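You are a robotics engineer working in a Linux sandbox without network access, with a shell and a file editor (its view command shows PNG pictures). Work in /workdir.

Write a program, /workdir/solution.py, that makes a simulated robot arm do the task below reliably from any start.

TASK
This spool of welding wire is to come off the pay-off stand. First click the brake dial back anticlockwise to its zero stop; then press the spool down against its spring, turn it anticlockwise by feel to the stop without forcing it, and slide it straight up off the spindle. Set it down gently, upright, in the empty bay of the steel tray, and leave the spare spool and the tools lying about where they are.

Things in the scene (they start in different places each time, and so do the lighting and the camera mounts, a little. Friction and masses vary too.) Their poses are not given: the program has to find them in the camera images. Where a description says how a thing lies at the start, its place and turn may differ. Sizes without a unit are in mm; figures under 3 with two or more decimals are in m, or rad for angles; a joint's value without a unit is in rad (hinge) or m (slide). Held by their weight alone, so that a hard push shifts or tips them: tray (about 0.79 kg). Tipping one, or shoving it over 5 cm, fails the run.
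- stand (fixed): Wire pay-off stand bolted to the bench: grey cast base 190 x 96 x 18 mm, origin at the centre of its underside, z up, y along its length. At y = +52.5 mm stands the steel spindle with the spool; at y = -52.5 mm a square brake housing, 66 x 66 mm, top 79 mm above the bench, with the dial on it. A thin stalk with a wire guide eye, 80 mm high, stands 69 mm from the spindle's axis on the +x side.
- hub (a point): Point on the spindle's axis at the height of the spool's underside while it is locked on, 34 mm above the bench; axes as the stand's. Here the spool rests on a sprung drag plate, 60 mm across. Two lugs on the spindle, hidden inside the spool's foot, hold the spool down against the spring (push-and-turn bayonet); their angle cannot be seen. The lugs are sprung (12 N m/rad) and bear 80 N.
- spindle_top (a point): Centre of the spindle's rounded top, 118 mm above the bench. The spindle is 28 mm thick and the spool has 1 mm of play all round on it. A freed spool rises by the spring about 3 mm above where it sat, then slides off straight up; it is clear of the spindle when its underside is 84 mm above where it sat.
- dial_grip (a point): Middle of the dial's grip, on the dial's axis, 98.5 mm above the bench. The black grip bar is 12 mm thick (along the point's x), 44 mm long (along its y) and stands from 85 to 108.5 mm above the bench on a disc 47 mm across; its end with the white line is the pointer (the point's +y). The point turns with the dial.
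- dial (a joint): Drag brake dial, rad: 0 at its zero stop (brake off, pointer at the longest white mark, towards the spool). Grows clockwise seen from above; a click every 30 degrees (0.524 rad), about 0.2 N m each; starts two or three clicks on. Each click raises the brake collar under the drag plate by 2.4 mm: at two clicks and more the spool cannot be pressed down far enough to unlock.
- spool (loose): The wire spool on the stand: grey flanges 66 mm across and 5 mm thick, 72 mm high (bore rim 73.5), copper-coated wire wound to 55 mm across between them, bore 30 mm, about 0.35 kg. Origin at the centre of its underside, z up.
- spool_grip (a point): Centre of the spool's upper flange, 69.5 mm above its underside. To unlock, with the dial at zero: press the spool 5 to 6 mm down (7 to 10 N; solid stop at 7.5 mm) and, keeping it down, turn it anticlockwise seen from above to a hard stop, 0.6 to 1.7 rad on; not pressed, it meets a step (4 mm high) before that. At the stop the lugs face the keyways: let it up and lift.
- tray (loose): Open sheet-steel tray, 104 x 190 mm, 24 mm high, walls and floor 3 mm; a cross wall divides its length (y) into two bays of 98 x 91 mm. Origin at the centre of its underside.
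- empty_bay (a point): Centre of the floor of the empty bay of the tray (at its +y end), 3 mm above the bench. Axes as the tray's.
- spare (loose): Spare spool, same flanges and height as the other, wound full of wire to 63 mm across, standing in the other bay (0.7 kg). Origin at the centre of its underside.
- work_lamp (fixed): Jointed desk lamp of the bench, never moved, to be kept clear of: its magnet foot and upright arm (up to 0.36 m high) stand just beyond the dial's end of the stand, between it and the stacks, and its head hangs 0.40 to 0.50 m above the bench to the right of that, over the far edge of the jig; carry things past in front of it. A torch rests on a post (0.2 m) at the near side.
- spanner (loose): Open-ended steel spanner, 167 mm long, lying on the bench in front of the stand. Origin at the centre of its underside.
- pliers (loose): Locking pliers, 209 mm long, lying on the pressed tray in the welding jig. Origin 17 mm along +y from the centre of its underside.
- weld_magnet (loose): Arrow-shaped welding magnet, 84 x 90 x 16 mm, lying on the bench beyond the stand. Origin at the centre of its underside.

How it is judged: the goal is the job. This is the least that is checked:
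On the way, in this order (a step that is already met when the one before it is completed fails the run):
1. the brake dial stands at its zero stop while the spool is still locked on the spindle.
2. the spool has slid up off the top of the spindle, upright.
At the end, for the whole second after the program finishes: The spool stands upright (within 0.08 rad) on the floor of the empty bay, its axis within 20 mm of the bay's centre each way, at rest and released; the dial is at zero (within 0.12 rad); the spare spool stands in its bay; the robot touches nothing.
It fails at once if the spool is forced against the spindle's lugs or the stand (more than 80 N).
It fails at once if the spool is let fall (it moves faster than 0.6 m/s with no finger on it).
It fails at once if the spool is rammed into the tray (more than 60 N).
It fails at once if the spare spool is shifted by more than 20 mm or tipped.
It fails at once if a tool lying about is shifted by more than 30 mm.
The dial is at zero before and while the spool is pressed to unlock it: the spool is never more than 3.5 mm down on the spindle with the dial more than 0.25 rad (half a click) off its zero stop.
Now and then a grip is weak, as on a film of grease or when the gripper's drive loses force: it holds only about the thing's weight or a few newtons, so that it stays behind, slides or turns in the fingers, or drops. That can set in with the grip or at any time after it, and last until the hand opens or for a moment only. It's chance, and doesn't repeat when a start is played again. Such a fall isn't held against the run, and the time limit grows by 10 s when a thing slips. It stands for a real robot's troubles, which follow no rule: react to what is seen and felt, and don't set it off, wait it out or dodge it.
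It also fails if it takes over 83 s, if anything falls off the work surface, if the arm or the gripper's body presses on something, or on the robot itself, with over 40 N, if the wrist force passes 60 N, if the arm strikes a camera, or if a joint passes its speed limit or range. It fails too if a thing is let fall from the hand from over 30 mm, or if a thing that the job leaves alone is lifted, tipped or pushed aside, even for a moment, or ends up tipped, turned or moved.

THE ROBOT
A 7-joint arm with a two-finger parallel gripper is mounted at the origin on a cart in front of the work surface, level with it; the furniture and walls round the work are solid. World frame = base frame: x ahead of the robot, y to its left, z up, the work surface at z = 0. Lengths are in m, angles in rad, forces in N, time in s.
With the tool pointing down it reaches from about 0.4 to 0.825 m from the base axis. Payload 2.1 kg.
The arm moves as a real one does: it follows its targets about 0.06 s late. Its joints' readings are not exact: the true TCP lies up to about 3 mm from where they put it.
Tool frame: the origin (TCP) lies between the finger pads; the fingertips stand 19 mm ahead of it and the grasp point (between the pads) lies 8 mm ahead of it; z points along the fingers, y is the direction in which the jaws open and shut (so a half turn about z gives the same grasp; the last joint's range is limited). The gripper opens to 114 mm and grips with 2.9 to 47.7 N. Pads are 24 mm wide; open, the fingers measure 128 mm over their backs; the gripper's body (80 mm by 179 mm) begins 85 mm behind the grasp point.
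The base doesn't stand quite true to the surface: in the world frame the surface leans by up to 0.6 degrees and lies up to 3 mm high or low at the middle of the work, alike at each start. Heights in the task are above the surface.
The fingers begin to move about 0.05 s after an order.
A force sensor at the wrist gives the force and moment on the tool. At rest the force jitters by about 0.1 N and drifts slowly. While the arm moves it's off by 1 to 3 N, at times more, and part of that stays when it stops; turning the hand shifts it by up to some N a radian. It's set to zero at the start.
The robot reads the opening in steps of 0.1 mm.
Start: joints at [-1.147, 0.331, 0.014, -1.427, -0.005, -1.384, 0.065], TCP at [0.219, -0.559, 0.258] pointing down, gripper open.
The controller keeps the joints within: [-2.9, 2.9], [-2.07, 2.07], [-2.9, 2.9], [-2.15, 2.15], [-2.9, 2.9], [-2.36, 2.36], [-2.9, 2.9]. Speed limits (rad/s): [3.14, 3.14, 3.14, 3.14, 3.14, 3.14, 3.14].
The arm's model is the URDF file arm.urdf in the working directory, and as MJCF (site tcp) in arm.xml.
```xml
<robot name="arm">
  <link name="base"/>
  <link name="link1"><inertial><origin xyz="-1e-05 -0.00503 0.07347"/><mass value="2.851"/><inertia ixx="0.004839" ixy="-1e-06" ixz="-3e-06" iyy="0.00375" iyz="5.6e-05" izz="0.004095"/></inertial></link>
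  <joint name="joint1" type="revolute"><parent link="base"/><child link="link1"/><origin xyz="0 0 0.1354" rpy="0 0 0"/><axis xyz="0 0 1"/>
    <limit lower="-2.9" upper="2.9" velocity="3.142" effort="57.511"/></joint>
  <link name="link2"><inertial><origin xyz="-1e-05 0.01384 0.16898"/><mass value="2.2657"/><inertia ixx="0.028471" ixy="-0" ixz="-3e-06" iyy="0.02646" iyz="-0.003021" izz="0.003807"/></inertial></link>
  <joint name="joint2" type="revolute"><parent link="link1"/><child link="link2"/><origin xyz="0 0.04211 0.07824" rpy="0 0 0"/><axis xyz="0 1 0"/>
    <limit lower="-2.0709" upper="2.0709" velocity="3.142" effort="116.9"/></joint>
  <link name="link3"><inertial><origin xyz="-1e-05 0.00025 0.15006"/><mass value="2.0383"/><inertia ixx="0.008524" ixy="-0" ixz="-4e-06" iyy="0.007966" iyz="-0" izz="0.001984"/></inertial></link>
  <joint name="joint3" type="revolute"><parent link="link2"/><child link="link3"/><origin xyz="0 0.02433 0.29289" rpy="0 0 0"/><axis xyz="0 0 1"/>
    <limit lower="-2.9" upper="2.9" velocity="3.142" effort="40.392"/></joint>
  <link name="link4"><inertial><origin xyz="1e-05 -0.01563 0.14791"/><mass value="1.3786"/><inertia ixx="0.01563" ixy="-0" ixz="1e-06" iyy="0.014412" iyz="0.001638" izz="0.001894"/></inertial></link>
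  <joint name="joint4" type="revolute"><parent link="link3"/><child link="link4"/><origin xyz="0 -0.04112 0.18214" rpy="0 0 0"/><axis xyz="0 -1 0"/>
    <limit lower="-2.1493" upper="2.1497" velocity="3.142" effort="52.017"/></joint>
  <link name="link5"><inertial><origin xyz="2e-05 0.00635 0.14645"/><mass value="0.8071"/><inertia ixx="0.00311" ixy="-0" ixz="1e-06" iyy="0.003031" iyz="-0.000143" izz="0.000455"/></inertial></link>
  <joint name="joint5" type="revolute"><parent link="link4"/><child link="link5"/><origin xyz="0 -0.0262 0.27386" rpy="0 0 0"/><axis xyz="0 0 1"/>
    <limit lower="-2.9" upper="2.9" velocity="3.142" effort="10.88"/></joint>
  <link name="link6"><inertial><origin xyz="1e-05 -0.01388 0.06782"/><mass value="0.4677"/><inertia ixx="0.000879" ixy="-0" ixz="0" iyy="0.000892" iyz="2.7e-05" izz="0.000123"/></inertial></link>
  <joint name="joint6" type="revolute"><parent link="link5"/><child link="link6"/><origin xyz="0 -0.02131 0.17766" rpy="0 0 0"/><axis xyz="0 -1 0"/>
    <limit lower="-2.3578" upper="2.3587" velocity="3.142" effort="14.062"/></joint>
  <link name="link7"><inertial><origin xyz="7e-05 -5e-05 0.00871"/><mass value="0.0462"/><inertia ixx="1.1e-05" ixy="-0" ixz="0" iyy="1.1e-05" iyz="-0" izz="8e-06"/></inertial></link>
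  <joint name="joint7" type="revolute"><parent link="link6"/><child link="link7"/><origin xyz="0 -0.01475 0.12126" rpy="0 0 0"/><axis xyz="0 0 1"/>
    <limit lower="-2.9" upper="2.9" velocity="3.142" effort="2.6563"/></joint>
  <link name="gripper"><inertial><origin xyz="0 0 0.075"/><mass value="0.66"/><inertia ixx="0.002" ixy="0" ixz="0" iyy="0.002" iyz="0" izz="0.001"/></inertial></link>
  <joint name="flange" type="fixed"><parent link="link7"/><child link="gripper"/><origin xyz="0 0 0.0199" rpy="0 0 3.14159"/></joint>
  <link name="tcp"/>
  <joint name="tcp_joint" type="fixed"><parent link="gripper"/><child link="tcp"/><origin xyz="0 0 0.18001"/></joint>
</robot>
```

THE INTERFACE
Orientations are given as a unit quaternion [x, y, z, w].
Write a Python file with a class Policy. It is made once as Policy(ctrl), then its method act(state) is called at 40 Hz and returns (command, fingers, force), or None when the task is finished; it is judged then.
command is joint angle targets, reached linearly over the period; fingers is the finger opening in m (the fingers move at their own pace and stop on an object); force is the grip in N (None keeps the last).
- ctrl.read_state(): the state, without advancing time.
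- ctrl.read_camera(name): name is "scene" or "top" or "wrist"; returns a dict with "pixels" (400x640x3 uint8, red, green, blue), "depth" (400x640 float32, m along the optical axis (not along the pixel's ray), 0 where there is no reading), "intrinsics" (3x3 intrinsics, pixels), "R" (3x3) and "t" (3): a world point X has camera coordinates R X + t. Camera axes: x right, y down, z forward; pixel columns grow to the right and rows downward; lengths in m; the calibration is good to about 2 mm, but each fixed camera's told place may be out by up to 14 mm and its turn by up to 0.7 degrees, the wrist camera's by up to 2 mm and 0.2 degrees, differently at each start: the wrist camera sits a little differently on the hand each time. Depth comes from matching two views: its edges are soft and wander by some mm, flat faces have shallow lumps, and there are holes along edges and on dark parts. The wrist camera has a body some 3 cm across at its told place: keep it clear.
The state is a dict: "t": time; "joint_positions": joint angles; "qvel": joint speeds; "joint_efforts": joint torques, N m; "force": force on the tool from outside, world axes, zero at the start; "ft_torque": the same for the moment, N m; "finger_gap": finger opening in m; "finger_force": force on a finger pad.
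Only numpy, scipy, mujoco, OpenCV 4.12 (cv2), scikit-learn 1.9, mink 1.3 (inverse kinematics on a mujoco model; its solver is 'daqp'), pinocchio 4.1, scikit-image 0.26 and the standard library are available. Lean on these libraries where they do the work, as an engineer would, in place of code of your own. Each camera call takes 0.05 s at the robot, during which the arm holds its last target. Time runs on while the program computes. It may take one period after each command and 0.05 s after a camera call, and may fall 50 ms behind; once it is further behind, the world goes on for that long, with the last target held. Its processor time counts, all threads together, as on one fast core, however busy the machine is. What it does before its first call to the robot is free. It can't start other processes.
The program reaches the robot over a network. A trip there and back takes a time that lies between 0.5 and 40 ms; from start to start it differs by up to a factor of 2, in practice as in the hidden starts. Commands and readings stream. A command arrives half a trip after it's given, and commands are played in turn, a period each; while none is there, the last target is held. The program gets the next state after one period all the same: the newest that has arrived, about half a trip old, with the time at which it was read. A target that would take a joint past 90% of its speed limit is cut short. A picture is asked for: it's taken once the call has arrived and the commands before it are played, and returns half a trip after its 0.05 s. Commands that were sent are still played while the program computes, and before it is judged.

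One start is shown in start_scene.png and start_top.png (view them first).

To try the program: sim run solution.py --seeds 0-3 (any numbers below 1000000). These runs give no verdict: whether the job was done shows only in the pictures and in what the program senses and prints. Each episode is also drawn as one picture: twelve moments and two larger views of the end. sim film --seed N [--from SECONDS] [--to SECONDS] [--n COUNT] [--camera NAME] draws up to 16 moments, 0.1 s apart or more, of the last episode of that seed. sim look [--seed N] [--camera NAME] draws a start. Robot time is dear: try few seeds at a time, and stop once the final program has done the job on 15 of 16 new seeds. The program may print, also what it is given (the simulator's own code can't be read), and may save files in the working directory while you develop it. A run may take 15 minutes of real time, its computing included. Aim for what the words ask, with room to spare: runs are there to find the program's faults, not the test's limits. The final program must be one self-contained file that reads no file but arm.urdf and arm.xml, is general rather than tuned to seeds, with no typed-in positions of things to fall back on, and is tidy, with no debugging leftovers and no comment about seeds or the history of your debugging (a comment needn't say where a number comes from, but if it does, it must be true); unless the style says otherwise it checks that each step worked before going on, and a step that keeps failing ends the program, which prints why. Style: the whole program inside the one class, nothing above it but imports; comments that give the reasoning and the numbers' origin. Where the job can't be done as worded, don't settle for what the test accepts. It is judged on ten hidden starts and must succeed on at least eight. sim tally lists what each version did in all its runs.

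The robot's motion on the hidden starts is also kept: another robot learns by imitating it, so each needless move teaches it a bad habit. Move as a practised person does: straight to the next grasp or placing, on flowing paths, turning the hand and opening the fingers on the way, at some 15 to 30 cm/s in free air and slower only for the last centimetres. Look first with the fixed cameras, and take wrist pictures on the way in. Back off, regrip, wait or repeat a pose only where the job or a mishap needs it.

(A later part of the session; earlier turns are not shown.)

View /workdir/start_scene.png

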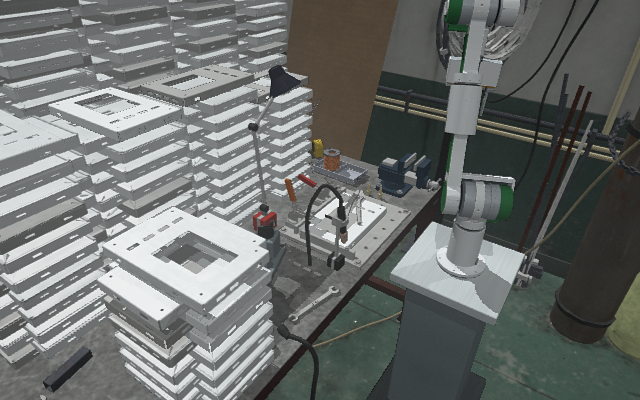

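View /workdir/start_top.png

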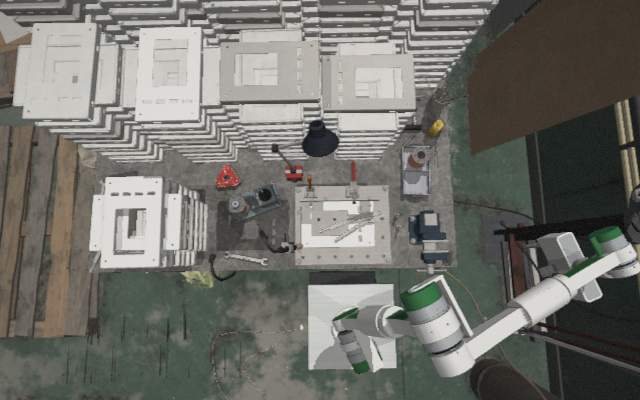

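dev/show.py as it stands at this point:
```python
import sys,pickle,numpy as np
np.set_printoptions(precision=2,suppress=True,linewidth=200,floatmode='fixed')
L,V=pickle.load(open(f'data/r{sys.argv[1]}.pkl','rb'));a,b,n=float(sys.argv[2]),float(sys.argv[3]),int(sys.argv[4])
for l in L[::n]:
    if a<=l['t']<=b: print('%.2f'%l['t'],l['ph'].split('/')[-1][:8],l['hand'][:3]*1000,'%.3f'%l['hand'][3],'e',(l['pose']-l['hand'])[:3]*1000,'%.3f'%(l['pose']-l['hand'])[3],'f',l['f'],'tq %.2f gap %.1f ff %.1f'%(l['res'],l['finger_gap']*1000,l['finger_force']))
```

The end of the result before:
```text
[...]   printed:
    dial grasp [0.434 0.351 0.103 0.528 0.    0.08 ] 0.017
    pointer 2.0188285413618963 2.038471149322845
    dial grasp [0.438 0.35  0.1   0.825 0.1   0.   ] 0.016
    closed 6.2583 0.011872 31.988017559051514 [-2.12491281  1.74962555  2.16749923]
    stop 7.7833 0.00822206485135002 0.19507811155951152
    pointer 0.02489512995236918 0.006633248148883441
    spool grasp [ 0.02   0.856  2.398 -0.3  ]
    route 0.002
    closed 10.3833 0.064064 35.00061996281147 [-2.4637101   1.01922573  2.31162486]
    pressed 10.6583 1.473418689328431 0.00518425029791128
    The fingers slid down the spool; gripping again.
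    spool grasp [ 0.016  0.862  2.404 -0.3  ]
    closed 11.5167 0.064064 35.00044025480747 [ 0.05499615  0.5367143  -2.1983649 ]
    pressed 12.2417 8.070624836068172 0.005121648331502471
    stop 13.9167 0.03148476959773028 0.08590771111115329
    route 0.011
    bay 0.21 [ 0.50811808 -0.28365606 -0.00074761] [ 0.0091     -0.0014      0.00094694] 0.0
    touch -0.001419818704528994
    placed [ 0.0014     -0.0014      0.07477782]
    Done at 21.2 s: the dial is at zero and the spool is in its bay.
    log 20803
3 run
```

```bash
cd /workdir; python dev/show.py 85172 10.2 17.3 2;echo; python dev/show.py 20803 10.2 12.4 2
```

```bash
cd /workdir; python dev/show.py 80293 10.7 15 3; sim film --seed 1 --from 9 --to 15 --n 12 --camera scene
```

```text
10.22 close_on [442.25 351.28  97.56] 0.691 e [ 0.79 -1.60 -0.25] -0.002 f [ 0.36 -0.55  0.17] tq 0.10 gap 64.2 ff 35.0
10.28 unlock [442.42 351.05  97.53] 0.689 e [ 0.62 -1.37 -0.77] -0.000 f [-1.16  1.08  1.11] tq 0.01 gap 64.1 ff 35.0
10.32 unlock [442.37 351.10  97.52] 0.689 e [ 0.67 -1.42 -1.86] -0.000 f [-0.39  0.45  1.20] tq 0.01 gap 64.1 ff 35.0
10.38 unlock [442.27 351.24  97.35] 0.690 e [ 0.77 -1.56 -2.79] -0.002 f [ 0.36 -0.62  4.49] tq 0.07 gap 64.1 ff 35.0
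10.43 unlock [442.36 351.14  96.69] 0.690 e [ 0.68 -1.46 -3.23] -0.001 f [-0.50  0.55  4.94] tq 0.03 gap 64.1 ff 35.0
10.47 unlock [442.31 351.19  95.66] 0.690 e [ 0.73 -1.51 -3.30] -0.001 f [-0.00 -0.06  5.63] tq 0.06 gap 64.1 ff 35.0
10.53 unlock [442.31 351.20  94.66] 0.690 e [ 0.73 -1.52 -3.25] -0.001 f [-0.16 -0.07  6.37] tq 0.06 gap 64.1 ff 35.0
10.57 unlock [442.33 351.17  93.76] 0.690 e [ 0.71 -1.49 -3.02] -0.001 f [-0.63  0.23  7.06] tq 0.05 gap 64.1 ff 35.0
10.62 unlock [442.31 351.21  93.11] 0.690 e [ 0.73 -1.53 -2.83] -0.002 f [-0.09 -0.10  7.53] tq 0.06 gap 64.1 ff 35.0
10.68 unlock [442.31 351.21  92.69] 0.690 e [ 0.73 -1.53 -2.73] -0.002 f [-0.18  0.03  7.98] tq 0.07 gap 64.1 ff 35.0
10.72 turn_spo [442.31 351.21  92.42] 0.690 e [ 0.73 -1.52 -2.69] 0.001 f [-0.27 -0.13  7.96] tq 0.07 gap 64.1 ff 35.0
10.78 turn_spo [442.31 351.21  92.25] 0.691 e [ 0.73 -1.52 -2.68] 0.013 f [-0.28  0.07  8.22] tq 0.09 gap 64.1 ff 35.0
10.82 turn_spo [442.32 351.20  92.12] 0.696 e [ 0.72 -1.51 -2.68] 0.030 f [-0.33 -0.32  8.20] tq 0.18 gap 64.1 ff 35.0
10.88 turn_spo [442.36 351.16  92.03] 0.713 e [ 0.68 -1.47 -2.68] 0.046 f [-0.45  0.04  8.36] tq 0.18 gap 64.1 ff 35.0
10.93 turn_spo [442.41 351.11  91.96] 0.739 e [ 0.63 -1.43 -2.69] 0.057 f [-0.14 -0.26  8.06] tq 0.18 gap 64.1 ff 35.0
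10.97 turn_spo [442.48 351.07  91.90] 0.773 e [ 0.56 -1.39 -2.69] 0.061 f [-0.16 -0.26  8.45] tq 0.17 gap 64.1 ff 35.0
11.03 turn_spo [442.57 351.00  91.86] 0.809 e [ 0.47 -1.32 -2.69] 0.062 f [-0.23 -0.17  8.69] tq 0.17 gap 64.1 ff 35.0
11.07 turn_spo [442.65 350.94  91.83] 0.847 e [ 0.39 -1.26 -2.70] 0.062 f [-0.41  0.18  7.95] tq 0.17 gap 64.1 ff 35.0
11.12 turn_spo [442.73 350.90  91.81] 0.884 e [ 0.31 -1.22 -2.70] 0.062 f [-0.56 -0.16  8.46] tq 0.16 gap 64.1 ff 35.0
11.18 turn_spo [442.81 350.85  91.80] 0.921 e [ 0.23 -1.16 -2.71] 0.063 f [-0.93  0.24  8.13] tq 0.16 gap 64.1 ff 35.0
11.22 turn_spo [442.89 350.81  91.78] 0.959 e [ 0.15 -1.13 -2.71] 0.063 f [-0.24  0.30  8.51] tq 0.16 gap 64.1 ff 35.0
11.28 turn_spo [442.98 350.78  91.77] 0.996 e [ 0.06 -1.10 -2.71] 0.063 f [-0.76  0.12  8.68] tq 0.16 gap 64.1 ff 35.0
11.32 turn_spo [443.06 350.74  91.76] 1.033 e [-0.02 -1.05 -2.71] 0.063 f [-0.88 -0.13  8.45] tq 0.16 gap 64.1 ff 35.0
11.38 turn_spo [443.15 350.70  91.74] 1.071 e [-0.11 -1.02 -2.70] 0.063 f [-0.39 -0.33  8.38] tq 0.16 gap 64.1 ff 35.0
11.43 turn_spo [443.23 350.69  91.74] 1.108 e [-0.19 -1.01 -2.70] 0.063 f [-0.17 -0.52  7.72] tq 0.16 gap 64.1 ff 35.0
11.47 turn_spo [443.31 350.66  91.74] 1.145 e [-0.27 -0.98 -2.70] 0.064 f [-0.15 -0.04  7.54] tq 0.16 gap 64.1 ff 35.0
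11.53 turn_spo [443.40 350.63  91.73] 1.183 e [-0.36 -0.95 -2.70] 0.064 f [-0.44 -0.11  8.07] tq 0.16 gap 64.1 ff 35.0
11.57 turn_spo [443.48 350.61  91.73] 1.220 e [-0.44 -0.93 -2.70] 0.064 f [-0.28  0.04  8.55] tq 0.16 gap 64.1 ff 35.0
11.62 turn_spo [443.57 350.59  91.73] 1.257 e [-0.53 -0.91 -2.70] 0.064 f [-0.55 -0.22  8.91] tq 0.16 gap 64.1 ff 35.0
11.68 turn_spo [443.65 350.58  91.73] 1.295 e [-0.61 -0.90 -2.70] 0.064 f [-0.39 -0.50  8.76] tq 0.16 gap 64.1 ff 35.0
11.72 turn_spo [443.73 350.57  91.73] 1.332 e [-0.69 -0.88 -2.70] 0.064 f [-0.13 -0.32  8.96] tq 0.16 gap 64.1 ff 35.0
11.78 turn_spo [443.81 350.55  91.73] 1.369 e [-0.77 -0.87 -2.70] 0.064 f [-0.23 -0.26  8.73] tq 0.16 gap 64.1 ff 35.0
11.82 turn_spo [443.89 350.54  91.73] 1.407 e [-0.85 -0.86 -2.70] 0.065 f [-0.65 -0.15  8.73] tq 0.16 gap 64.1 ff 35.0
11.88 turn_spo [443.95 350.55  91.73] 1.444 e [-0.91 -0.87 -2.70] 0.064 f [-0.50 -0.51  8.22] tq 0.16 gap 64.1 ff 35.0
11.93 turn_spo [444.01 350.55  91.73] 1.482 e [-0.97 -0.87 -2.70] 0.065 f [ 0.20 -0.54  8.65] tq 0.16 gap 64.1 ff 35.0
11.97 turn_spo [444.06 350.58  91.73] 1.519 e [-1.02 -0.90 -2.70] 0.064 f [ 0.23 -0.60  8.21] tq 0.15 gap 64.1 ff 35.0
12.03 turn_spo [444.10 350.60  91.73] 1.557 e [-1.06 -0.92 -2.70] 0.064 f [-0.00 -0.60  8.12] tq 0.16 gap 64.1 ff 35.0
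12.07 turn_spo [444.13 350.63  91.74] 1.594 e [-1.09 -0.94 -2.71] 0.064 f [0.23 0.08 8.28] tq 0.16 gap 64.1 ff 35.0
12.12 turn_spo [444.16 350.65  91.73] 1.632 e [-1.12 -0.97 -2.71] 0.064 f [ 0.45 -0.47  8.42] tq 0.15 gap 64.1 ff 35.0
12.18 turn_spo [444.19 350.67  91.74] 1.669 e [-1.15 -0.99 -2.71] 0.064 f [ 0.26 -0.33  8.14] tq 0.15 gap 64.1 ff 35.0
12.22 turn_spo [444.21 350.69  91.74] 1.707 e [-1.17 -1.01 -2.72] 0.064 f [ 0.01 -0.11  8.71] tq 0.15 gap 64.1 ff 35.0
12.28 turn_spo [444.23 350.71  91.74] 1.744 e [-1.19 -1.03 -2.72] 0.064 f [0.03 0.20 8.26] tq 0.15 gap 64.1 ff 35.0
12.32 turn_spo [444.25 350.73  91.74] 1.782 e [-1.21 -1.04 -2.72] 0.064 f [0.13 0.16 8.43] tq 0.16 gap 64.1 ff 35.0
12.38 turn_spo [444.27 350.74  91.74] 1.820 e [-1.23 -1.06 -2.72] 0.064 f [0.07 0.01 7.99] tq 0.15 gap 64.1 ff 35.0
12.43 turn_spo [444.29 350.75  91.74] 1.857 e [-1.25 -1.06 -2.73] 0.064 f [0.02 0.25 8.22] tq 0.14 gap 64.1 ff 35.0
12.47 turn_spo [444.30 350.76  91.74] 1.895 e [-1.26 -1.08 -2.73] 0.064 f [-0.12  0.14  8.79] tq 0.15 gap 64.1 ff 35.0
12.53 turn_spo [444.33 350.77  91.74] 1.932 e [-1.29 -1.09 -2.73] 0.064 f [0.17 0.34 8.32] tq 0.15 gap 64.1 ff 35.0
12.57 turn_spo [444.34 350.78  91.74] 1.970 e [-1.30 -1.10 -2.74] 0.064 f [0.37 0.25 8.44] tq 0.15 gap 64.1 ff 35.0
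12.62 turn_spo [444.36 350.79  91.74] 2.007 e [-1.32 -1.11 -2.74] 0.064 f [ 0.24 -0.16  8.43] tq 0.14 gap 64.1 ff 35.0
12.68 turn_spo [444.37 350.80  91.74] 2.045 e [-1.33 -1.12 -2.74] 0.064 f [ 0.17 -0.39  8.18] tq 0.15 gap 64.1 ff 35.0
12.72 turn_spo [444.40 350.82  91.74] 2.082 e [-1.36 -1.13 -2.74] 0.064 f [ 0.30 -0.26  8.57] tq 0.16 gap 64.1 ff 35.0
12.78 turn_spo [444.42 350.83  91.73] 2.120 e [-1.38 -1.15 -2.74] 0.064 f [ 0.30 -0.09  8.03] tq 0.16 gap 64.1 ff 35.0
12.82 turn_spo [444.43 350.91  91.73] 2.157 e [-1.39 -1.23 -2.74] 0.065 f [ 0.27 -0.12  8.21] tq 0.16 gap 64.1 ff 35.0
12.88 turn_spo [444.54 351.04  91.65] 2.192 e [-1.50 -1.36 -2.65] 0.067 f [-0.03 -0.19  7.59] tq 0.29 gap 64.1 ff 35.0
12.93 turn_spo [444.61 351.06  91.41] 2.229 e [-1.57 -1.38 -2.33] 0.067 f [ 0.32 -0.82  6.80] tq 0.30 gap 64.1 ff 35.0
12.97 turn_spo [444.64 351.12  91.17] 2.266 e [-1.60 -1.44 -1.94] 0.068 f [ 0.62 -0.66  6.50] tq 0.30 gap 64.1 ff 35.0
13.03 turn_spo [444.60 351.21  91.01] 2.303 e [-1.56 -1.53 -1.58] 0.068 f [ 0.75 -0.69  5.25] tq 0.34 gap 64.1 ff 35.0
13.07 turn_spo [444.60 351.26  90.92] 2.340 e [-1.56 -1.58 -1.24] 0.069 f [1.19 0.36 4.11] tq 0.37 gap 64.1 ff 35.0
13.12 open_to [444.62 351.29  90.85] 2.377 e [-1.58 -1.61 -1.18] 0.032 f [0.95 0.32 3.67] tq 0.36 gap 64.1 ff 35.0
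13.18 open_to [444.65 351.26  90.78] 2.404 e [-1.61 -1.57 -1.11] 0.005 f [0.91 0.50 1.92] tq -0.01 gap 64.5 ff 0.7
13.22 open_to [443.50 350.49  89.93] 2.406 e [-0.46 -0.81 -0.25] 0.003 f [-0.08 -0.49  0.11] tq 0.02 gap 68.7 ff 0.0
13.28 open_to [441.98 349.03  89.13] 2.416 e [1.06 0.65 0.54] -0.008 f [-0.06 -0.09 -0.69] tq -0.06 gap 74.5 ff 0.0
13.32 follow [441.00 347.98  88.91] 2.410 e [2.04 1.70 0.79] -0.004 f [-0.28 -1.36  0.15] tq -0.01 gap 80.8 ff 0.0
13.43 follow [442.10 349.03  88.83] 2.408 e [0.95 0.68 0.93] -0.010 f [-0.11 -0.16  0.26] tq -0.01 gap 85.5 ff 0.0
13.48 follow [442.77 349.65  88.84] 2.404 e [0.31 0.12 1.07] -0.026 f [-0.18 -0.06  0.01] tq -0.02 gap 85.8 ff 0.0
13.53 follow [443.01 349.89  88.87] 2.396 e [ 0.10 -0.04  1.28] -0.047 f [ 0.09  0.16 -0.04] tq -0.04 gap 85.9 ff 0.0
13.58 follow [442.87 349.67  88.83] 2.371 e [0.28 0.28 1.63] -0.061 f [ 0.37 -0.49  0.03] tq -0.00 gap 86.0 ff 0.0
13.63 follow [442.82 349.73  88.85] 2.338 e [0.39 0.35 1.99] -0.077 f [-0.02 -0.32 -0.18] tq -0.02 gap 86.0 ff 0.0
13.68 follow [442.71 349.56  88.84] 2.295 e [0.57 0.69 2.46] -0.093 f [ 0.77 -0.23  0.04] tq -0.01 gap 86.0 ff 0.0
13.73 follow [442.44 349.36  88.84] 2.243 e [0.92 1.07 3.01] -0.109 f [ 0.09 -0.09  0.18] tq -0.01 gap 86.0 ff 0.0
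13.78 follow [442.16 349.10  88.85] 2.180 e [1.29 1.54 3.60] -0.123 f [ 0.11 -0.46  0.57] tq -0.01 gap 86.0 ff 0.0
13.83 follow [441.96 348.91  88.98] 2.108 e [1.58 1.95 4.10] -0.130 f [-0.50 -0.93 -0.06] tq -0.01 gap 86.0 ff 0.0
13.88 follow [442.03 349.00  89.36] 2.031 e [1.61 2.07 4.34] -0.132 f [-0.40 -0.84 -0.32] tq -0.01 gap 86.0 ff 0.0
13.93 follow [442.17 349.08  89.80] 1.952 e [1.55 2.21 4.52] -0.132 f [-0.38 -0.65  0.17] tq -0.02 gap 86.0 ff 0.0
13.98 follow [442.28 349.23  90.24] 1.873 e [1.54 2.27 4.70] -0.131 f [-0.34 -0.36  1.10] tq -0.01 gap 86.0 ff 0.0
14.03 follow [442.43 349.32  90.70] 1.794 e [1.48 2.38 4.83] -0.125 f [-0.34 -0.07  0.28] tq -0.01 gap 86.0 ff 0.0
14.08 follow [442.54 349.45  91.13] 1.715 e [1.44 2.44 4.93] -0.115 f [-0.07  0.01  0.94] tq -0.02 gap 86.0 ff 0.0
14.13 follow [442.66 349.56  91.54] 1.638 e [1.39 2.50 5.03] -0.102 f [-0.01 -0.16 -0.09] tq 0.01 gap 86.0 ff 0.0
14.18 follow [442.77 349.65  91.92] 1.574 e [1.35 2.56 5.11] -0.096 f [-0.15  0.05  0.22] tq -0.02 gap 86.0 ff 0.0
14.23 follow [442.87 349.75  92.27] 1.510 e [1.32 2.61 5.18] -0.086 f [-0.23 -0.18 -0.14] tq -0.01 gap 86.0 ff 0.0
14.28 follow [442.97 349.82  92.60] 1.453 e [1.27 2.68 5.24] -0.078 f [ 0.16 -0.29 -0.05] tq -0.01 gap 86.0 ff 0.0
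14.33 follow [443.04 349.91  92.90] 1.401 e [1.25 2.70 5.29] -0.070 f [ 0.09 -0.15  0.30] tq -0.01 gap 86.0 ff 0.0
14.38 follow [443.14 349.97  93.17] 1.354 e [1.20 2.76 5.33] -0.062 f [ 0.16 -0.77 -0.04] tq -0.01 gap 86.0 ff 0.0
14.43 follow [443.19 350.04  93.41] 1.312 e [1.19 2.78 5.35] -0.054 f [-0.02 -0.23 -0.69] tq -0.01 gap 86.0 ff 0.0
14.48 follow [443.20 350.17  93.62] 1.275 e [1.21 2.73 5.37] -0.047 f [-0.11 -0.03  0.16] tq -0.01 gap 86.0 ff 0.0
14.53 follow [443.23 350.25  93.81] 1.243 e [1.22 2.71 5.38] -0.039 f [ 0.31 -0.01  0.23] tq -0.01 gap 86.0 ff 0.0
14.58 follow [443.25 350.32  93.97] 1.215 e [1.21 2.70 5.37] -0.031 f [ 0.25 -0.06 -0.48] tq -0.01 gap 86.0 ff 0.0
14.63 follow [443.27 350.38  94.10] 1.193 e [1.22 2.68 5.36] -0.023 f [ 0.03 -0.51 -0.23] tq -0.01 gap 86.0 ff 0.0
14.68 follow [443.28 350.42  94.20] 1.175 e [1.21 2.66 5.34] -0.015 f [-0.05 -0.04 -0.09] tq -0.02 gap 86.0 ff 0.0
14.73 follow [443.25 350.44  94.37] 1.163 e [1.25 2.66 5.19] -0.007 f [-0.01 -0.29 -0.15] tq -0.01 gap 86.0 ff 0.0
14.78 close_on [443.38 350.68  94.98] 1.156 e [1.12 2.42 4.60] -0.001 f [0.00 0.00 0.00] tq 0.00 gap 86.0 ff 0.0
14.83 close_on [443.66 351.13  95.82] 1.153 e [0.84 1.97 3.75] 0.002 f [0.00 0.00 0.00] tq 0.00 gap 86.0 ff 0.0
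14.88 close_on [443.90 351.57  96.64] 1.152 e [0.60 1.53 2.93] 0.002 f [ 0.04 -0.11 -0.04] tq 0.00 gap 83.8 ff 0.0
14.93 close_on [444.07 351.95  97.34] 1.153 e [0.43 1.15 2.23] 0.002 f [0.25 0.05 0.08] tq -0.00 gap 78.6 ff 0.0
14.98 close_on [444.19 352.26  97.91] 1.153 e [0.31 0.84 1.66] 0.002 f [0.03 0.25 0.06] tq 0.00 gap 72.5 ff 0.0
15.03 close_on [444.13 352.55  98.35] 1.153 e [0.37 0.55 1.23] 0.001 f [0.24 0.15 0.65] tq -0.00 gap 65.9 ff 0.8
15.08 close_on [443.96 352.70  98.42] 1.154 e [0.54 0.40 1.16] 0.001 f [ 0.06  0.26 -1.63] tq 0.02 gap 64.1 ff 35.0
15.13 unlock [443.93 352.66  98.41] 1.154 e [0.57 0.44 0.62] 0.001 f [ 0.05  0.04 -1.55] tq 0.01 gap 64.1 ff 35.0
15.18 unlock [443.96 352.60  98.42] 1.153 e [ 0.54  0.50 -0.49] 0.001 f [-0.28  0.38 -1.61] tq 0.00 gap 64.1 ff 35.0
15.23 unlock [443.95 352.65  98.42] 1.154 e [ 0.55  0.45 -1.59] 0.001 f [ 0.09 -0.26 -1.79] tq 0.01 gap 64.1 ff 35.0
15.28 unlock [443.95 352.64  98.41] 1.154 e [ 0.55  0.46 -2.69] 0.001 f [ 0.07  0.13 -1.68] tq 0.00 gap 64.1 ff 35.0
15.33 unlock [443.95 352.64  98.42] 1.154 e [ 0.55  0.46 -3.79] 0.001 f [ 0.02  0.13 -1.67] tq 0.01 gap 64.1 ff 35.0
15.38 unlock [444.10 352.89  98.40] 1.154 e [ 0.38  0.20 -4.87] 0.001 f [-1.66 -1.00  1.42] tq 0.00 gap 64.1 ff 35.0
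15.43 unlock [444.23 353.12  97.95] 1.154 e [ 0.16 -0.10 -5.52] 0.000 f [-2.21 -1.49  3.03] tq 0.00 gap 64.1 ff 35.0
15.48 unlock [444.25 353.17  97.02] 1.155 e [-0.01 -0.25 -5.69] -0.000 f [-3.27 -2.06  7.42] tq -0.00 gap 64.1 ff 35.0
15.53 unlock [444.30 353.20  96.10] 1.154 e [-0.26 -0.42 -5.84] 0.000 f [-3.18 -2.39  6.41] tq 0.01 gap 64.1 ff 35.0
15.58 unlock [444.25 353.13  95.03] 1.154 e [-0.39 -0.50 -5.57] 0.001 f [-2.95 -2.29  7.95] tq 0.04 gap 64.1 ff 35.0
15.63 unlock [444.25 353.15  94.46] 1.154 e [-0.56 -0.65 -5.59] 0.001 f [-2.87 -2.14  9.09] tq 0.04 gap 64.1 ff 35.0
15.68 unlock [444.23 353.14  94.04] 1.154 e [-0.70 -0.76 -5.63] 0.001 f [-2.76 -2.12  9.57] tq 0.05 gap 64.1 ff 35.0
15.73 unlock [444.21 353.13  93.73] 1.154 e [-0.86 -0.87 -5.67] 0.001 f [-2.94 -1.96 10.32] tq 0.05 gap 64.1 ff 35.0
15.78 unlock [444.20 353.13  93.48] 1.154 e [-1.00 -0.98 -5.70] 0.001 f [-2.78 -1.91 10.16] tq 0.05 gap 64.1 ff 35.0
15.83 turn_spo [444.17 353.10  93.24] 1.154 e [-1.15 -1.07 -5.68] 0.008 f [-2.97 -1.83 10.98] tq 0.06 gap 64.1 ff 35.0
15.88 turn_spo [444.16 353.07  93.06] 1.156 e [-1.30 -1.15 -5.64] 0.024 f [-2.81 -2.04 11.42] tq 0.12 gap 64.1 ff 35.0
15.93 turn_spo [444.20 353.05  92.98] 1.163 e [-1.51 -1.23 -5.68] 0.044 f [-2.95 -1.79 12.48] tq 0.30 gap 64.1 ff 35.0
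15.98 ease_off [444.26 353.03  92.95] 1.180 e [-1.76 -1.29 -5.70] -0.010 f [-3.36 -1.52 13.57] tq 0.48 gap 64.1 ff 35.0
16.03 ease_off [444.25 353.07  92.92] 1.189 e [-1.96 -1.44 -5.67] -0.019 f [-3.27 -1.82 14.51] tq 0.27 gap 64.1 ff 35.0
16.08 slide_of [444.17 353.10  92.75] 1.175 e [-2.04 -1.60 -5.26] -0.004 f [-2.58 -2.22 13.74] tq 0.14 gap 64.1 ff 35.0
16.13 slide_of [444.15 353.09  92.63] 1.170 e [-2.18 -1.69 -3.88] 0.000 f [-2.75 -1.78 13.68] tq 0.12 gap 64.1 ff 35.0
16.18 slide_of [444.16 353.07  92.67] 1.169 e [-2.32 -1.76 -2.42] 0.001 f [-2.63 -1.68 11.66] tq 0.12 gap 64.1 ff 35.0
16.23 slide_of [444.11 352.99  92.87] 1.169 e [-2.30 -1.70 -1.13] 0.002 f [-1.26 -0.75  6.81] tq 0.11 gap 64.1 ff 35.0
16.28 slide_of [444.03 352.91  93.08] 1.169 e [-2.23 -1.62  0.17] 0.002 f [0.01 0.05 2.79] tq 0.10 gap 64.1 ff 35.0
16.33 slide_of [444.01 352.90  93.23] 1.169 e [-2.21 -1.61  1.51] 0.002 f [0.42 0.02 0.34] tq 0.11 gap 64.1 ff 35.0
16.38 slide_of [444.00 352.91  93.42] 1.169 e [-2.20 -1.61  2.83] 0.002 f [ 0.37 -0.09 -2.25] tq 0.10 gap 64.1 ff 35.0
16.43 slide_of [443.90 352.78  94.12] 1.169 e [-2.08 -1.48  3.63] 0.002 f [ 1.72  0.75 -1.58] tq 0.11 gap 64.1 ff 35.0
16.48 slide_of [443.71 352.50  95.21] 1.169 e [-1.72 -1.10  4.03] 0.002 f [ 3.41  2.04 -2.09] tq 0.12 gap 64.1 ff 35.0
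16.53 slide_of [443.43 352.05  96.79] 1.170 e [-1.25 -0.51  3.95] 0.000 f [ 2.91  2.16 -0.69] tq 0.07 gap 64.1 ff 35.0
16.58 slide_of [442.83 351.89  99.06] 1.180 e [-0.57 -0.29  3.18] -0.010 f [ 1.86  1.56 -2.16] tq -0.08 gap 64.1 ff 35.0
16.63 slide_of [442.47 351.77  99.53] 1.173 e [-0.02 -0.04  4.21] -0.003 f [ 3.60  2.50 -6.32] tq 0.01 gap 64.1 ff 35.0
16.68 slide_of [442.48 351.68 100.41] 1.176 e [0.23 0.28 4.83] -0.006 f [ 3.50  3.49 -7.04] tq 0.01 gap 64.1 ff 35.0
16.73 slide_of [442.44 351.67 102.07] 1.176 e [0.53 0.53 4.93] -0.006 f [ 3.65  3.33 -6.18] tq 0.01 gap 64.1 ff 35.0
16.78 slide_of [442.43 351.56 103.95] 1.175 e [0.73 0.81 5.80] -0.005 f [ 3.04  2.39 -5.82] tq 0.00 gap 64.1 ff 35.0
16.83 slide_of [442.15 350.99 106.31] 1.174 e [1.15 1.47 7.19] -0.004 f [ 2.38  0.88 -5.16] tq -0.00 gap 64.1 ff 35.0
16.88 slide_of [442.09 350.64 109.47] 1.173 e [1.33 1.83 8.78] -0.003 f [ 2.86  0.08 -5.17] tq 0.00 gap 64.1 ff 35.0
16.93 slide_of [442.12 351.04 113.82] 1.171 e [ 1.41  1.44 10.18] -0.000 f [ 2.51  0.23 -5.28] tq 0.00 gap 64.1 ff 35.0
16.98 slide_of [442.23 351.09 119.31] 1.169 e [ 1.33  1.39 11.18] 0.002 f [ 1.96  0.33 -4.50] tq 0.01 gap 64.1 ff 35.0
17.03 slide_of [442.29 351.38 125.72] 1.168 e [ 1.28  1.09 11.27] 0.002 f [ 1.05  0.13 -3.63] tq -0.00 gap 64.1 ff 35.0
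17.08 slide_of [442.38 351.67 132.66] 1.168 e [ 1.19  0.81 10.84] 0.002 f [ 1.00 -0.12 -3.03] tq -0.00 gap 64.1 ff 35.0
17.13 slide_of [442.47 351.86 139.54] 1.169 e [ 1.10  0.62 10.46] 0.002 f [ 0.47  0.48 -2.73] tq -0.00 gap 64.1 ff 35.0
17.18 slide_of [442.53 352.00 146.24] 1.169 e [ 1.04  0.48 10.25] 0.001 f [-0.11  0.46 -3.48] tq -0.00 gap 64.1 ff 35.0
17.23 slide_of [442.62 352.09 152.82] 1.169 e [ 0.95  0.38 10.17] 0.001 f [ 0.43 -0.28 -3.46] tq -0.00 gap 64.1 ff 35.0
17.28 slide_of [442.77 352.21 159.36] 1.169 e [ 0.80  0.27 10.14] 0.001 f [ 0.14  0.37 -3.41] tq 0.01 gap 64.1 ff 35.0

10.21 close_on [406.74 449.20  98.04] 0.853 e [-0.51  0.13 -0.74] 0.003 f [-2.81  1.43  1.40] tq -0.22 gap 74.6 ff 1.8
10.26 close_on [404.09 451.85  97.98] 0.861 e [ 2.06 -2.47 -0.67] -0.004 f [-2.57  1.32  0.19] tq -0.13 gap 68.1 ff 0.5
10.31 close_on [403.35 452.62  97.99] 0.861 e [ 2.61 -3.13 -0.68] -0.005 f [-2.76  1.19  1.59] tq -0.16 gap 64.2 ff 35.0
10.36 close_on [403.35 452.63  97.98] 0.861 e [ 2.50 -3.10 -0.68] -0.005 f [-2.39  1.03  1.76] tq -0.15 gap 64.1 ff 35.0
10.41 unlock [403.36 452.65  97.95] 0.861 e [ 2.36 -3.07 -1.74] -0.005 f [-2.77  1.00  2.69] tq -0.18 gap 64.1 ff 35.0
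10.46 unlock [403.46 452.74  97.66] 0.861 e [ 2.08 -3.12 -2.55] -0.005 f [-3.46  0.67  4.25] tq -0.19 gap 64.1 ff 35.0
10.51 unlock [403.65 452.78  96.59] 0.861 e [ 1.77 -3.07 -2.59] -0.004 f [-1.50  2.65 -1.02] tq -0.17 gap 64.2 ff 25.6
10.56 unlock [403.35 452.50  94.97] 0.859 e [ 1.95 -2.69 -1.91] -0.003 f [-2.85  1.71  1.97] tq -0.19 gap 64.4 ff 22.2
10.61 unlock [403.31 452.28  93.71] 0.859 e [ 1.84 -2.37 -1.21] -0.002 f [-2.70  2.02  1.52] tq -0.18 gap 64.4 ff 21.8
10.66 open_to [403.21 452.14  92.78] 0.859 e [ 1.86 -2.17 -0.43] -0.003 f [-2.70  1.97  1.47] tq -0.19 gap 64.4 ff 21.8
10.71 open_to [403.23 451.97  92.30] 0.859 e [ 1.84 -2.01  0.05] -0.003 f [-2.83  2.20  1.77] tq -0.20 gap 64.4 ff 21.8
10.76 open_to [403.48 451.44  91.88] 0.859 e [ 1.60 -1.47  0.47] -0.002 f [-1.05  2.38 -0.53] tq -0.08 gap 67.3 ff 1.0
10.81 open_to [404.77 449.76  91.81] 0.859 e [0.30 0.21 0.54] -0.002 f [ 0.05  0.18 -0.11] tq 0.00 gap 72.7 ff 0.0
10.86 follow [406.12 448.26  91.71] 0.856 e [-1.07  1.77  0.82] 0.001 f [-0.28  0.39 -0.31] tq 0.00 gap 79.0 ff 0.0
10.97 follow [407.77 446.66  91.79] 0.853 e [-2.93  3.88  2.20] 0.005 f [-0.19  0.16  0.01] tq 0.01 gap 85.2 ff 0.0
11.02 follow [407.23 446.38  91.66] 0.854 e [-2.70  4.92  4.49] 0.006 f [-0.51  0.21  0.39] tq -0.00 gap 85.8 ff 0.0
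11.07 follow [406.21 445.36  91.34] 0.854 e [-1.89  6.46  6.27] 0.007 f [-0.40  0.08 -0.42] tq 0.00 gap 85.9 ff 0.0
11.12 follow [406.02 445.62  92.55] 0.855 e [-1.81  6.44  5.79] 0.007 f [ 0.17 -0.24  0.10] tq 0.01 gap 86.0 ff 0.0
11.17 close_on [406.01 446.88  94.27] 0.857 e [-1.81  5.22  4.16] 0.005 f [0.00 0.00 0.00] tq 0.00 gap 86.0 ff 0.0
11.22 close_on [406.03 447.75  95.41] 0.857 e [-1.83  4.35  3.02] 0.005 f [0.00 0.00 0.00] tq 0.00 gap 86.0 ff 0.0
11.27 close_on [405.91 448.31  95.98] 0.858 e [-1.71  3.79  2.45] 0.004 f [-0.25 -0.02 -0.00] tq 0.00 gap 83.1 ff 0.0
11.32 close_on [405.61 448.92  96.40] 0.858 e [-1.41  3.18  2.03] 0.004 f [-0.17 -0.04  0.02] tq 0.00 gap 77.6 ff 0.0
11.37 close_on [404.93 449.86  96.76] 0.860 e [-0.77  2.26  1.67] 0.002 f [-2.03  1.09 -0.24] tq -0.13 gap 71.3 ff 1.2
11.42 close_on [402.74 452.09  96.96] 0.872 e [1.38 0.06 1.47] -0.010 f [-1.07  1.29 -1.51] tq 0.10 gap 65.0 ff 20.0
11.47 close_on [402.82 451.99  96.96] 0.872 e [1.29 0.18 1.47] -0.010 f [-1.38  1.30 -1.08] tq -0.13 gap 64.1 ff 35.0
11.52 unlock [402.81 451.98  96.99] 0.872 e [1.26 0.22 0.89] -0.010 f [ 0.05  0.54 -2.20] tq 0.02 gap 64.1 ff 35.0
11.57 unlock [402.75 452.07  97.00] 0.872 e [ 1.33  0.13 -0.22] -0.010 f [ 0.57  0.24 -2.45] tq 0.03 gap 64.1 ff 35.0
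11.62 unlock [402.89 452.08  97.00] 0.870 e [ 1.18  0.12 -1.32] -0.008 f [-0.66  0.07 -1.83] tq -0.07 gap 64.1 ff 35.0
11.67 unlock [402.95 452.22  97.01] 0.870 e [ 1.12 -0.03 -2.43] -0.008 f [-1.02 -1.30 -1.96] tq -0.02 gap 64.1 ff 35.0
11.72 unlock [403.19 452.42  96.95] 0.868 e [ 0.73 -0.36 -3.47] -0.006 f [-2.88 -2.73 -0.15] tq -0.07 gap 64.1 ff 35.0
11.77 unlock [403.59 452.85  96.69] 0.866 e [ 0.13 -0.99 -4.32] -0.004 f [-3.44 -3.14  2.29] tq -0.02 gap 64.1 ff 35.0
11.82 unlock [403.71 452.97  96.36] 0.865 e [-0.37 -1.48 -5.09] -0.003 f [-5.12 -5.07  6.42] tq -0.01 gap 64.1 ff 35.0
11.87 unlock [403.70 452.98  95.68] 0.865 e [-0.73 -1.87 -5.50] -0.002 f [-4.64 -4.80  6.59] tq -0.00 gap 64.1 ff 35.0
11.92 unlock [403.68 452.96  94.94] 0.864 e [-1.04 -2.20 -5.86] -0.002 f [-4.31 -4.66  6.74] tq -0.00 gap 64.1 ff 35.0
11.97 unlock [403.66 452.94  94.22] 0.864 e [-1.33 -2.49 -6.10] -0.002 f [-4.26 -4.07  7.13] tq -0.01 gap 64.1 ff 35.0
12.02 unlock [403.64 452.92  93.51] 0.864 e [-1.60 -2.75 -6.15] -0.002 f [-3.89 -3.88  7.40] tq -0.01 gap 64.1 ff 35.0
12.07 unlock [403.62 452.90  92.95] 0.864 e [-1.85 -2.98 -6.15] -0.002 f [-3.76 -3.57  7.37] tq -0.01 gap 64.1 ff 35.0
12.12 unlock [403.59 452.88  92.56] 0.865 e [-2.05 -3.20 -6.20] -0.002 f [-3.22 -3.40  7.75] tq -0.01 gap 64.1 ff 35.0
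12.17 unlock [403.56 452.86  92.26] 0.865 e [-2.27 -3.40 -6.25] -0.002 f [-3.39 -3.34  7.80] tq -0.01 gap 64.1 ff 35.0
12.22 unlock [403.52 452.82  91.99] 0.865 e [-2.44 -3.56 -6.24] -0.003 f [-3.12 -3.08  7.93] tq -0.01 gap 64.1 ff 35.0
12.27 turn_spo [403.47 452.77  91.75] 0.865 e [-2.59 -3.71 -6.18] 0.005 f [-3.05 -2.86  8.19] tq -0.01 gap 64.1 ff 35.0
12.32 turn_spo [403.37 452.71  91.55] 0.867 e [-2.69 -3.85 -6.11] 0.020 f [-2.86 -3.20  8.04] tq 0.10 gap 64.1 ff 35.0
12.37 turn_spo [403.39 452.66  91.43] 0.876 e [-2.87 -4.01 -6.07] 0.038 f [-2.19 -3.26  8.42] tq 0.14 gap 64.1 ff 35.0
```

```text
10.71 close_on [377.80 438.73  98.44] 0.659 e [ 0.66 -1.59 -0.67] -0.012 f [0.53 0.13 1.19] tq 0.04 gap 64.2 ff 35.0
10.78 unlock [377.76 438.68  98.43] 0.658 e [ 0.68 -1.52 -1.76] -0.012 f [0.80 0.28 0.61] tq 0.05 gap 64.1 ff 35.0
10.86 unlock [378.12 438.83  98.09] 0.655 e [ 0.32 -1.67 -3.08] -0.008 f [-0.86 -0.55  4.91] tq -0.00 gap 64.1 ff 35.0
10.93 unlock [378.13 438.86  96.65] 0.654 e [ 0.31 -1.70 -3.28] -0.007 f [-1.04 -1.04  5.72] tq -0.00 gap 64.1 ff 35.0
11.01 unlock [378.17 438.90  95.14] 0.654 e [ 0.24 -1.77 -3.13] -0.007 f [-1.58 -1.37  6.63] tq 0.00 gap 64.1 ff 35.0
11.08 unlock [378.19 438.93  93.97] 0.654 e [ 0.13 -1.87 -2.71] -0.007 f [-1.99 -1.41  7.97] tq -0.00 gap 64.1 ff 35.0
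11.16 turn_spo [378.21 438.94  93.36] 0.654 e [ 0.02 -1.96 -2.50] -0.005 f [-1.76 -1.55  7.73] tq -0.00 gap 64.1 ff 35.0
11.23 turn_spo [378.14 438.98  93.10] 0.657 e [-0.03 -2.11 -2.49] 0.015 f [-1.86 -1.94  8.44] tq 0.12 gap 64.1 ff 35.0
11.31 turn_spo [378.20 438.87  92.57] 0.671 e [-0.20 -2.11 -2.04] 0.045 f [-1.95 -1.59  8.89] tq 0.20 gap 64.1 ff 35.0
11.38 turn_spo [378.27 438.73  91.78] 0.716 e [-0.37 -2.08 -0.98] 0.057 f [-1.64 -2.02  9.39] tq 0.20 gap 64.1 ff 35.0
11.46 turn_spo [378.43 438.43  91.50] 0.769 e [-0.62 -1.87 -0.23] 0.060 f [-1.41 -1.43  9.41] tq 0.15 gap 64.1 ff 35.0
11.53 turn_spo [378.44 438.02  91.37] 0.825 e [-0.65 -1.47  0.45] 0.061 f [-1.19 -1.29  9.42] tq 0.14 gap 64.1 ff 35.0
11.61 turn_spo [378.56 437.99  91.58] 0.881 e [-0.79 -1.45  0.76] 0.061 f [-1.62 -0.63  8.56] tq 0.17 gap 64.1 ff 35.0
11.68 turn_spo [378.69 438.03  91.91] 0.937 e [-0.94 -1.50  0.81] 0.061 f [-1.32 -1.07  7.62] tq 0.18 gap 64.1 ff 35.0
11.76 turn_spo [378.74 437.99  92.51] 0.993 e [-0.98 -1.47  0.36] 0.061 f [-0.44 -0.65  7.16] tq 0.16 gap 64.1 ff 35.0
11.83 turn_spo [378.75 437.94  93.33] 1.049 e [-1.00 -1.42 -0.65] 0.062 f [-0.78 -0.63  7.11] tq 0.16 gap 64.1 ff 35.0
11.91 turn_spo [378.84 438.02  93.60] 1.104 e [-1.08 -1.50 -1.34] 0.063 f [-1.07 -0.54  7.69] tq 0.18 gap 64.1 ff 35.0
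11.98 turn_spo [378.92 438.09  93.53] 1.158 e [-1.18 -1.58 -1.69] 0.065 f [-0.83 -1.73  7.99] tq 0.17 gap 64.1 ff 35.0
12.06 turn_spo [379.03 438.33  93.36] 1.211 e [-1.29 -1.85 -1.87] 0.068 f [-1.34 -0.85  8.71] tq 0.18 gap 64.1 ff 35.0
12.13 turn_spo [379.03 438.37  93.14] 1.268 e [-1.32 -1.92 -1.91] 0.067 f [-1.31 -1.24  8.52] tq 0.16 gap 64.1 ff 35.0
12.21 turn_spo [379.03 438.39  92.91] 1.324 e [-1.35 -1.95 -1.84] 0.067 f [-1.37 -1.03  9.24] tq 0.16 gap 64.1 ff 35.0
12.28 turn_spo [379.01 438.35  92.70] 1.380 e [-1.35 -1.92 -1.69] 0.067 f [-1.23 -1.29  8.51] tq 0.14 gap 64.1 ff 35.0
12.36 turn_spo [378.99 438.28  92.54] 1.437 e [-1.34 -1.88 -1.52] 0.068 f [-1.02 -1.22  8.46] tq 0.14 gap 64.1 ff 35.0
12.43 turn_spo [378.98 438.20  92.45] 1.493 e [-1.37 -1.85 -1.36] 0.068 f [-1.01 -1.65  8.56] tq 0.13 gap 64.1 ff 35.0
12.51 turn_spo [378.97 438.11  92.42] 1.549 e [-1.38 -1.77 -1.24] 0.068 f [-1.34 -0.94  9.00] tq 0.13 gap 64.1 ff 35.0
12.58 turn_spo [378.96 438.15  92.43] 1.605 e [-1.37 -1.82 -1.15] 0.068 f [-0.79 -0.68  7.98] tq 0.13 gap 64.1 ff 35.0
12.66 turn_spo [378.93 438.24  92.45] 1.661 e [-1.34 -1.91 -1.10] 0.069 f [-1.10 -1.06  8.45] tq 0.13 gap 64.1 ff 35.0
12.73 turn_spo [378.90 438.32  92.48] 1.717 e [-1.33 -2.00 -1.05] 0.069 f [-1.04 -1.30  8.49] tq 0.14 gap 64.1 ff 35.0
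12.81 turn_spo [378.84 438.46  92.50] 1.771 e [-1.27 -2.15 -1.01] 0.070 f [-0.86 -0.43  7.63] tq 0.20 gap 64.1 ff 35.0
12.88 ease_off [378.77 438.58  92.47] 1.820 e [-1.20 -2.26 -0.94] -0.010 f [-0.83 -0.84  7.57] tq 0.53 gap 64.1 ff 35.0
12.96 ease_off [378.85 438.45  92.42] 1.820 e [-1.31 -2.13 -0.89] -0.010 f [-0.69 -0.89  8.10] tq 0.09 gap 64.1 ff 35.0
13.03 slide_of [378.78 438.54  92.44] 1.811 e [-1.24 -2.32  0.59] -0.001 f [-0.29 -1.84  8.17] tq 0.07 gap 64.1 ff 35.0
13.11 slide_of [378.83 438.47  92.55] 1.810 e [-1.31 -2.23  2.73] 0.001 f [-0.59 -0.25  4.43] tq 0.07 gap 64.1 ff 35.0
13.18 slide_of [378.80 438.41  92.93] 1.810 e [-1.26 -2.16  4.60] 0.001 f [ 1.17  1.49 -2.09] tq 0.19 gap 64.1 ff 35.0
13.26 slide_of [378.73 438.11  94.14] 1.811 e [-0.93 -1.55  5.64] -0.001 f [ 3.68  3.87 -3.47] tq 0.40 gap 64.1 ff 35.0
13.33 slide_of [378.70 437.80  96.51] 1.813 e [-0.42 -0.76  5.52] -0.003 f [ 4.08  4.00 -3.39] tq 0.41 gap 64.1 ff 35.0
13.41 slide_of [378.65 437.63  99.05] 1.815 e [-0.03 -0.29  5.23] -0.005 f [3.41 2.13 0.53] tq 0.24 gap 64.1 ff 35.0
13.48 slide_of [377.88 436.73 101.36] 1.805 e [0.88 0.74 5.17] 0.005 f [ 2.67  2.69 -5.50] tq 0.24 gap 64.1 ff 35.0
13.56 slide_of [377.54 436.70 102.66] 1.815 e [1.59 1.20 7.62] -0.005 f [ 3.62  4.27 -8.22] tq 0.30 gap 64.1 ff 35.0
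13.63 slide_of [377.66 436.55 106.00] 1.815 e [ 1.81  1.75 10.28] -0.005 f [ 3.16  3.51 -8.01] tq 0.24 gap 64.1 ff 35.0
13.71 slide_of [378.01 435.52 111.73] 1.815 e [ 1.72  2.94 12.80] -0.005 f [ 2.22  1.70 -6.74] tq 0.19 gap 64.1 ff 35.0
13.78 slide_of [378.66 434.99 120.62] 1.811 e [ 1.12  3.52 13.66] -0.000 f [ 1.34  0.20 -5.02] tq 0.10 gap 64.1 ff 35.0
13.86 slide_of [378.45 435.83 131.44] 1.811 e [ 1.35  2.68 12.59] -0.001 f [ 1.19  0.39 -4.90] tq 0.06 gap 64.1 ff 35.0
13.93 slide_of [378.02 436.35 142.24] 1.812 e [ 1.78  2.16 11.54] -0.001 f [ 0.83  0.37 -3.95] tq 0.07 gap 64.1 ff 35.0
14.01 slide_of [377.98 436.45 152.52] 1.812 e [ 1.82  2.06 11.01] -0.001 f [ 1.29 -0.31 -4.22] tq 0.07 gap 64.1 ff 35.0
14.08 slide_of [378.32 436.59 162.51] 1.811 e [ 1.48  1.92 10.77] -0.000 f [ 1.06 -0.39 -3.63] tq 0.04 gap 64.1 ff 35.0
14.16 slide_of [378.91 436.86 172.44] 1.810 e [ 0.89  1.65 10.59] 0.000 f [ 0.84 -0.02 -2.90] tq 0.02 gap 64.1 ff 35.0
14.23 slide_of [379.52 437.02 182.34] 1.809 e [ 0.29  1.48 10.44] 0.001 f [ 0.28 -0.59 -2.76] tq 0.02 gap 64.1 ff 35.0
14.31 follow [380.06 437.01 192.14] 1.809 e [-0.20  1.31 10.28] 0.001 f [ 0.74 -0.65 -3.59] tq 0.03 gap 64.1 ff 35.0
14.38 follow [380.14 437.25 201.85] 1.808 e [ 0.38 -1.73  8.97] -0.005 f [ 0.41 -0.28 -2.94] tq 0.03 gap 64.1 ff 35.0
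14.46 follow [379.68 436.23 210.54] 1.806 e [ 2.37 -7.21  7.58] -0.017 f [ 0.58  0.93 -3.74] tq 0.04 gap 64.1 ff 35.0
14.53 follow [378.57 432.48 218.29] 1.790 e [  6.11 -14.60   6.01] -0.027 f [-0.82  0.61 -4.64] tq -0.01 gap 64.1 ff 35.0
14.61 follow [383.49 423.21 226.63] 1.765 e [  4.85 -20.83   2.14] -0.038 f [ 0.94  1.65 -2.50] tq 0.04 gap 64.1 ff 35.0
14.68 follow [388.78 405.50 231.16] 1.734 e [  3.95 -21.71   0.29] -0.049 f [ 0.07  0.20 -3.18] tq 0.01 gap 64.1 ff 35.0
14.76 follow [393.75 385.64 233.74] 1.692 e [  3.45 -20.75  -1.15] -0.051 f [ 1.16  0.30 -3.40] tq 0.03 gap 64.1 ff 35.0
14.83 follow [398.78 365.61 235.07] 1.646 e [  2.88 -19.66  -2.26] -0.049 f [ 0.44 -0.29 -3.27] tq 0.03 gap 64.1 ff 35.0
14.91 follow [403.80 345.79 235.38] 1.601 e [  2.33 -18.77  -2.97] -0.047 f [ 0.74 -0.74 -2.76] tq 0.01 gap 64.1 ff 35.0
14.98 follow [408.23 326.57 235.01] 1.557 e [  2.37 -18.48  -3.39] -0.047 f [ 0.44 -0.70 -2.75] tq 0.02 gap 64.1 ff 35.0
picture: /workdir/pics/part_0_1.png
```

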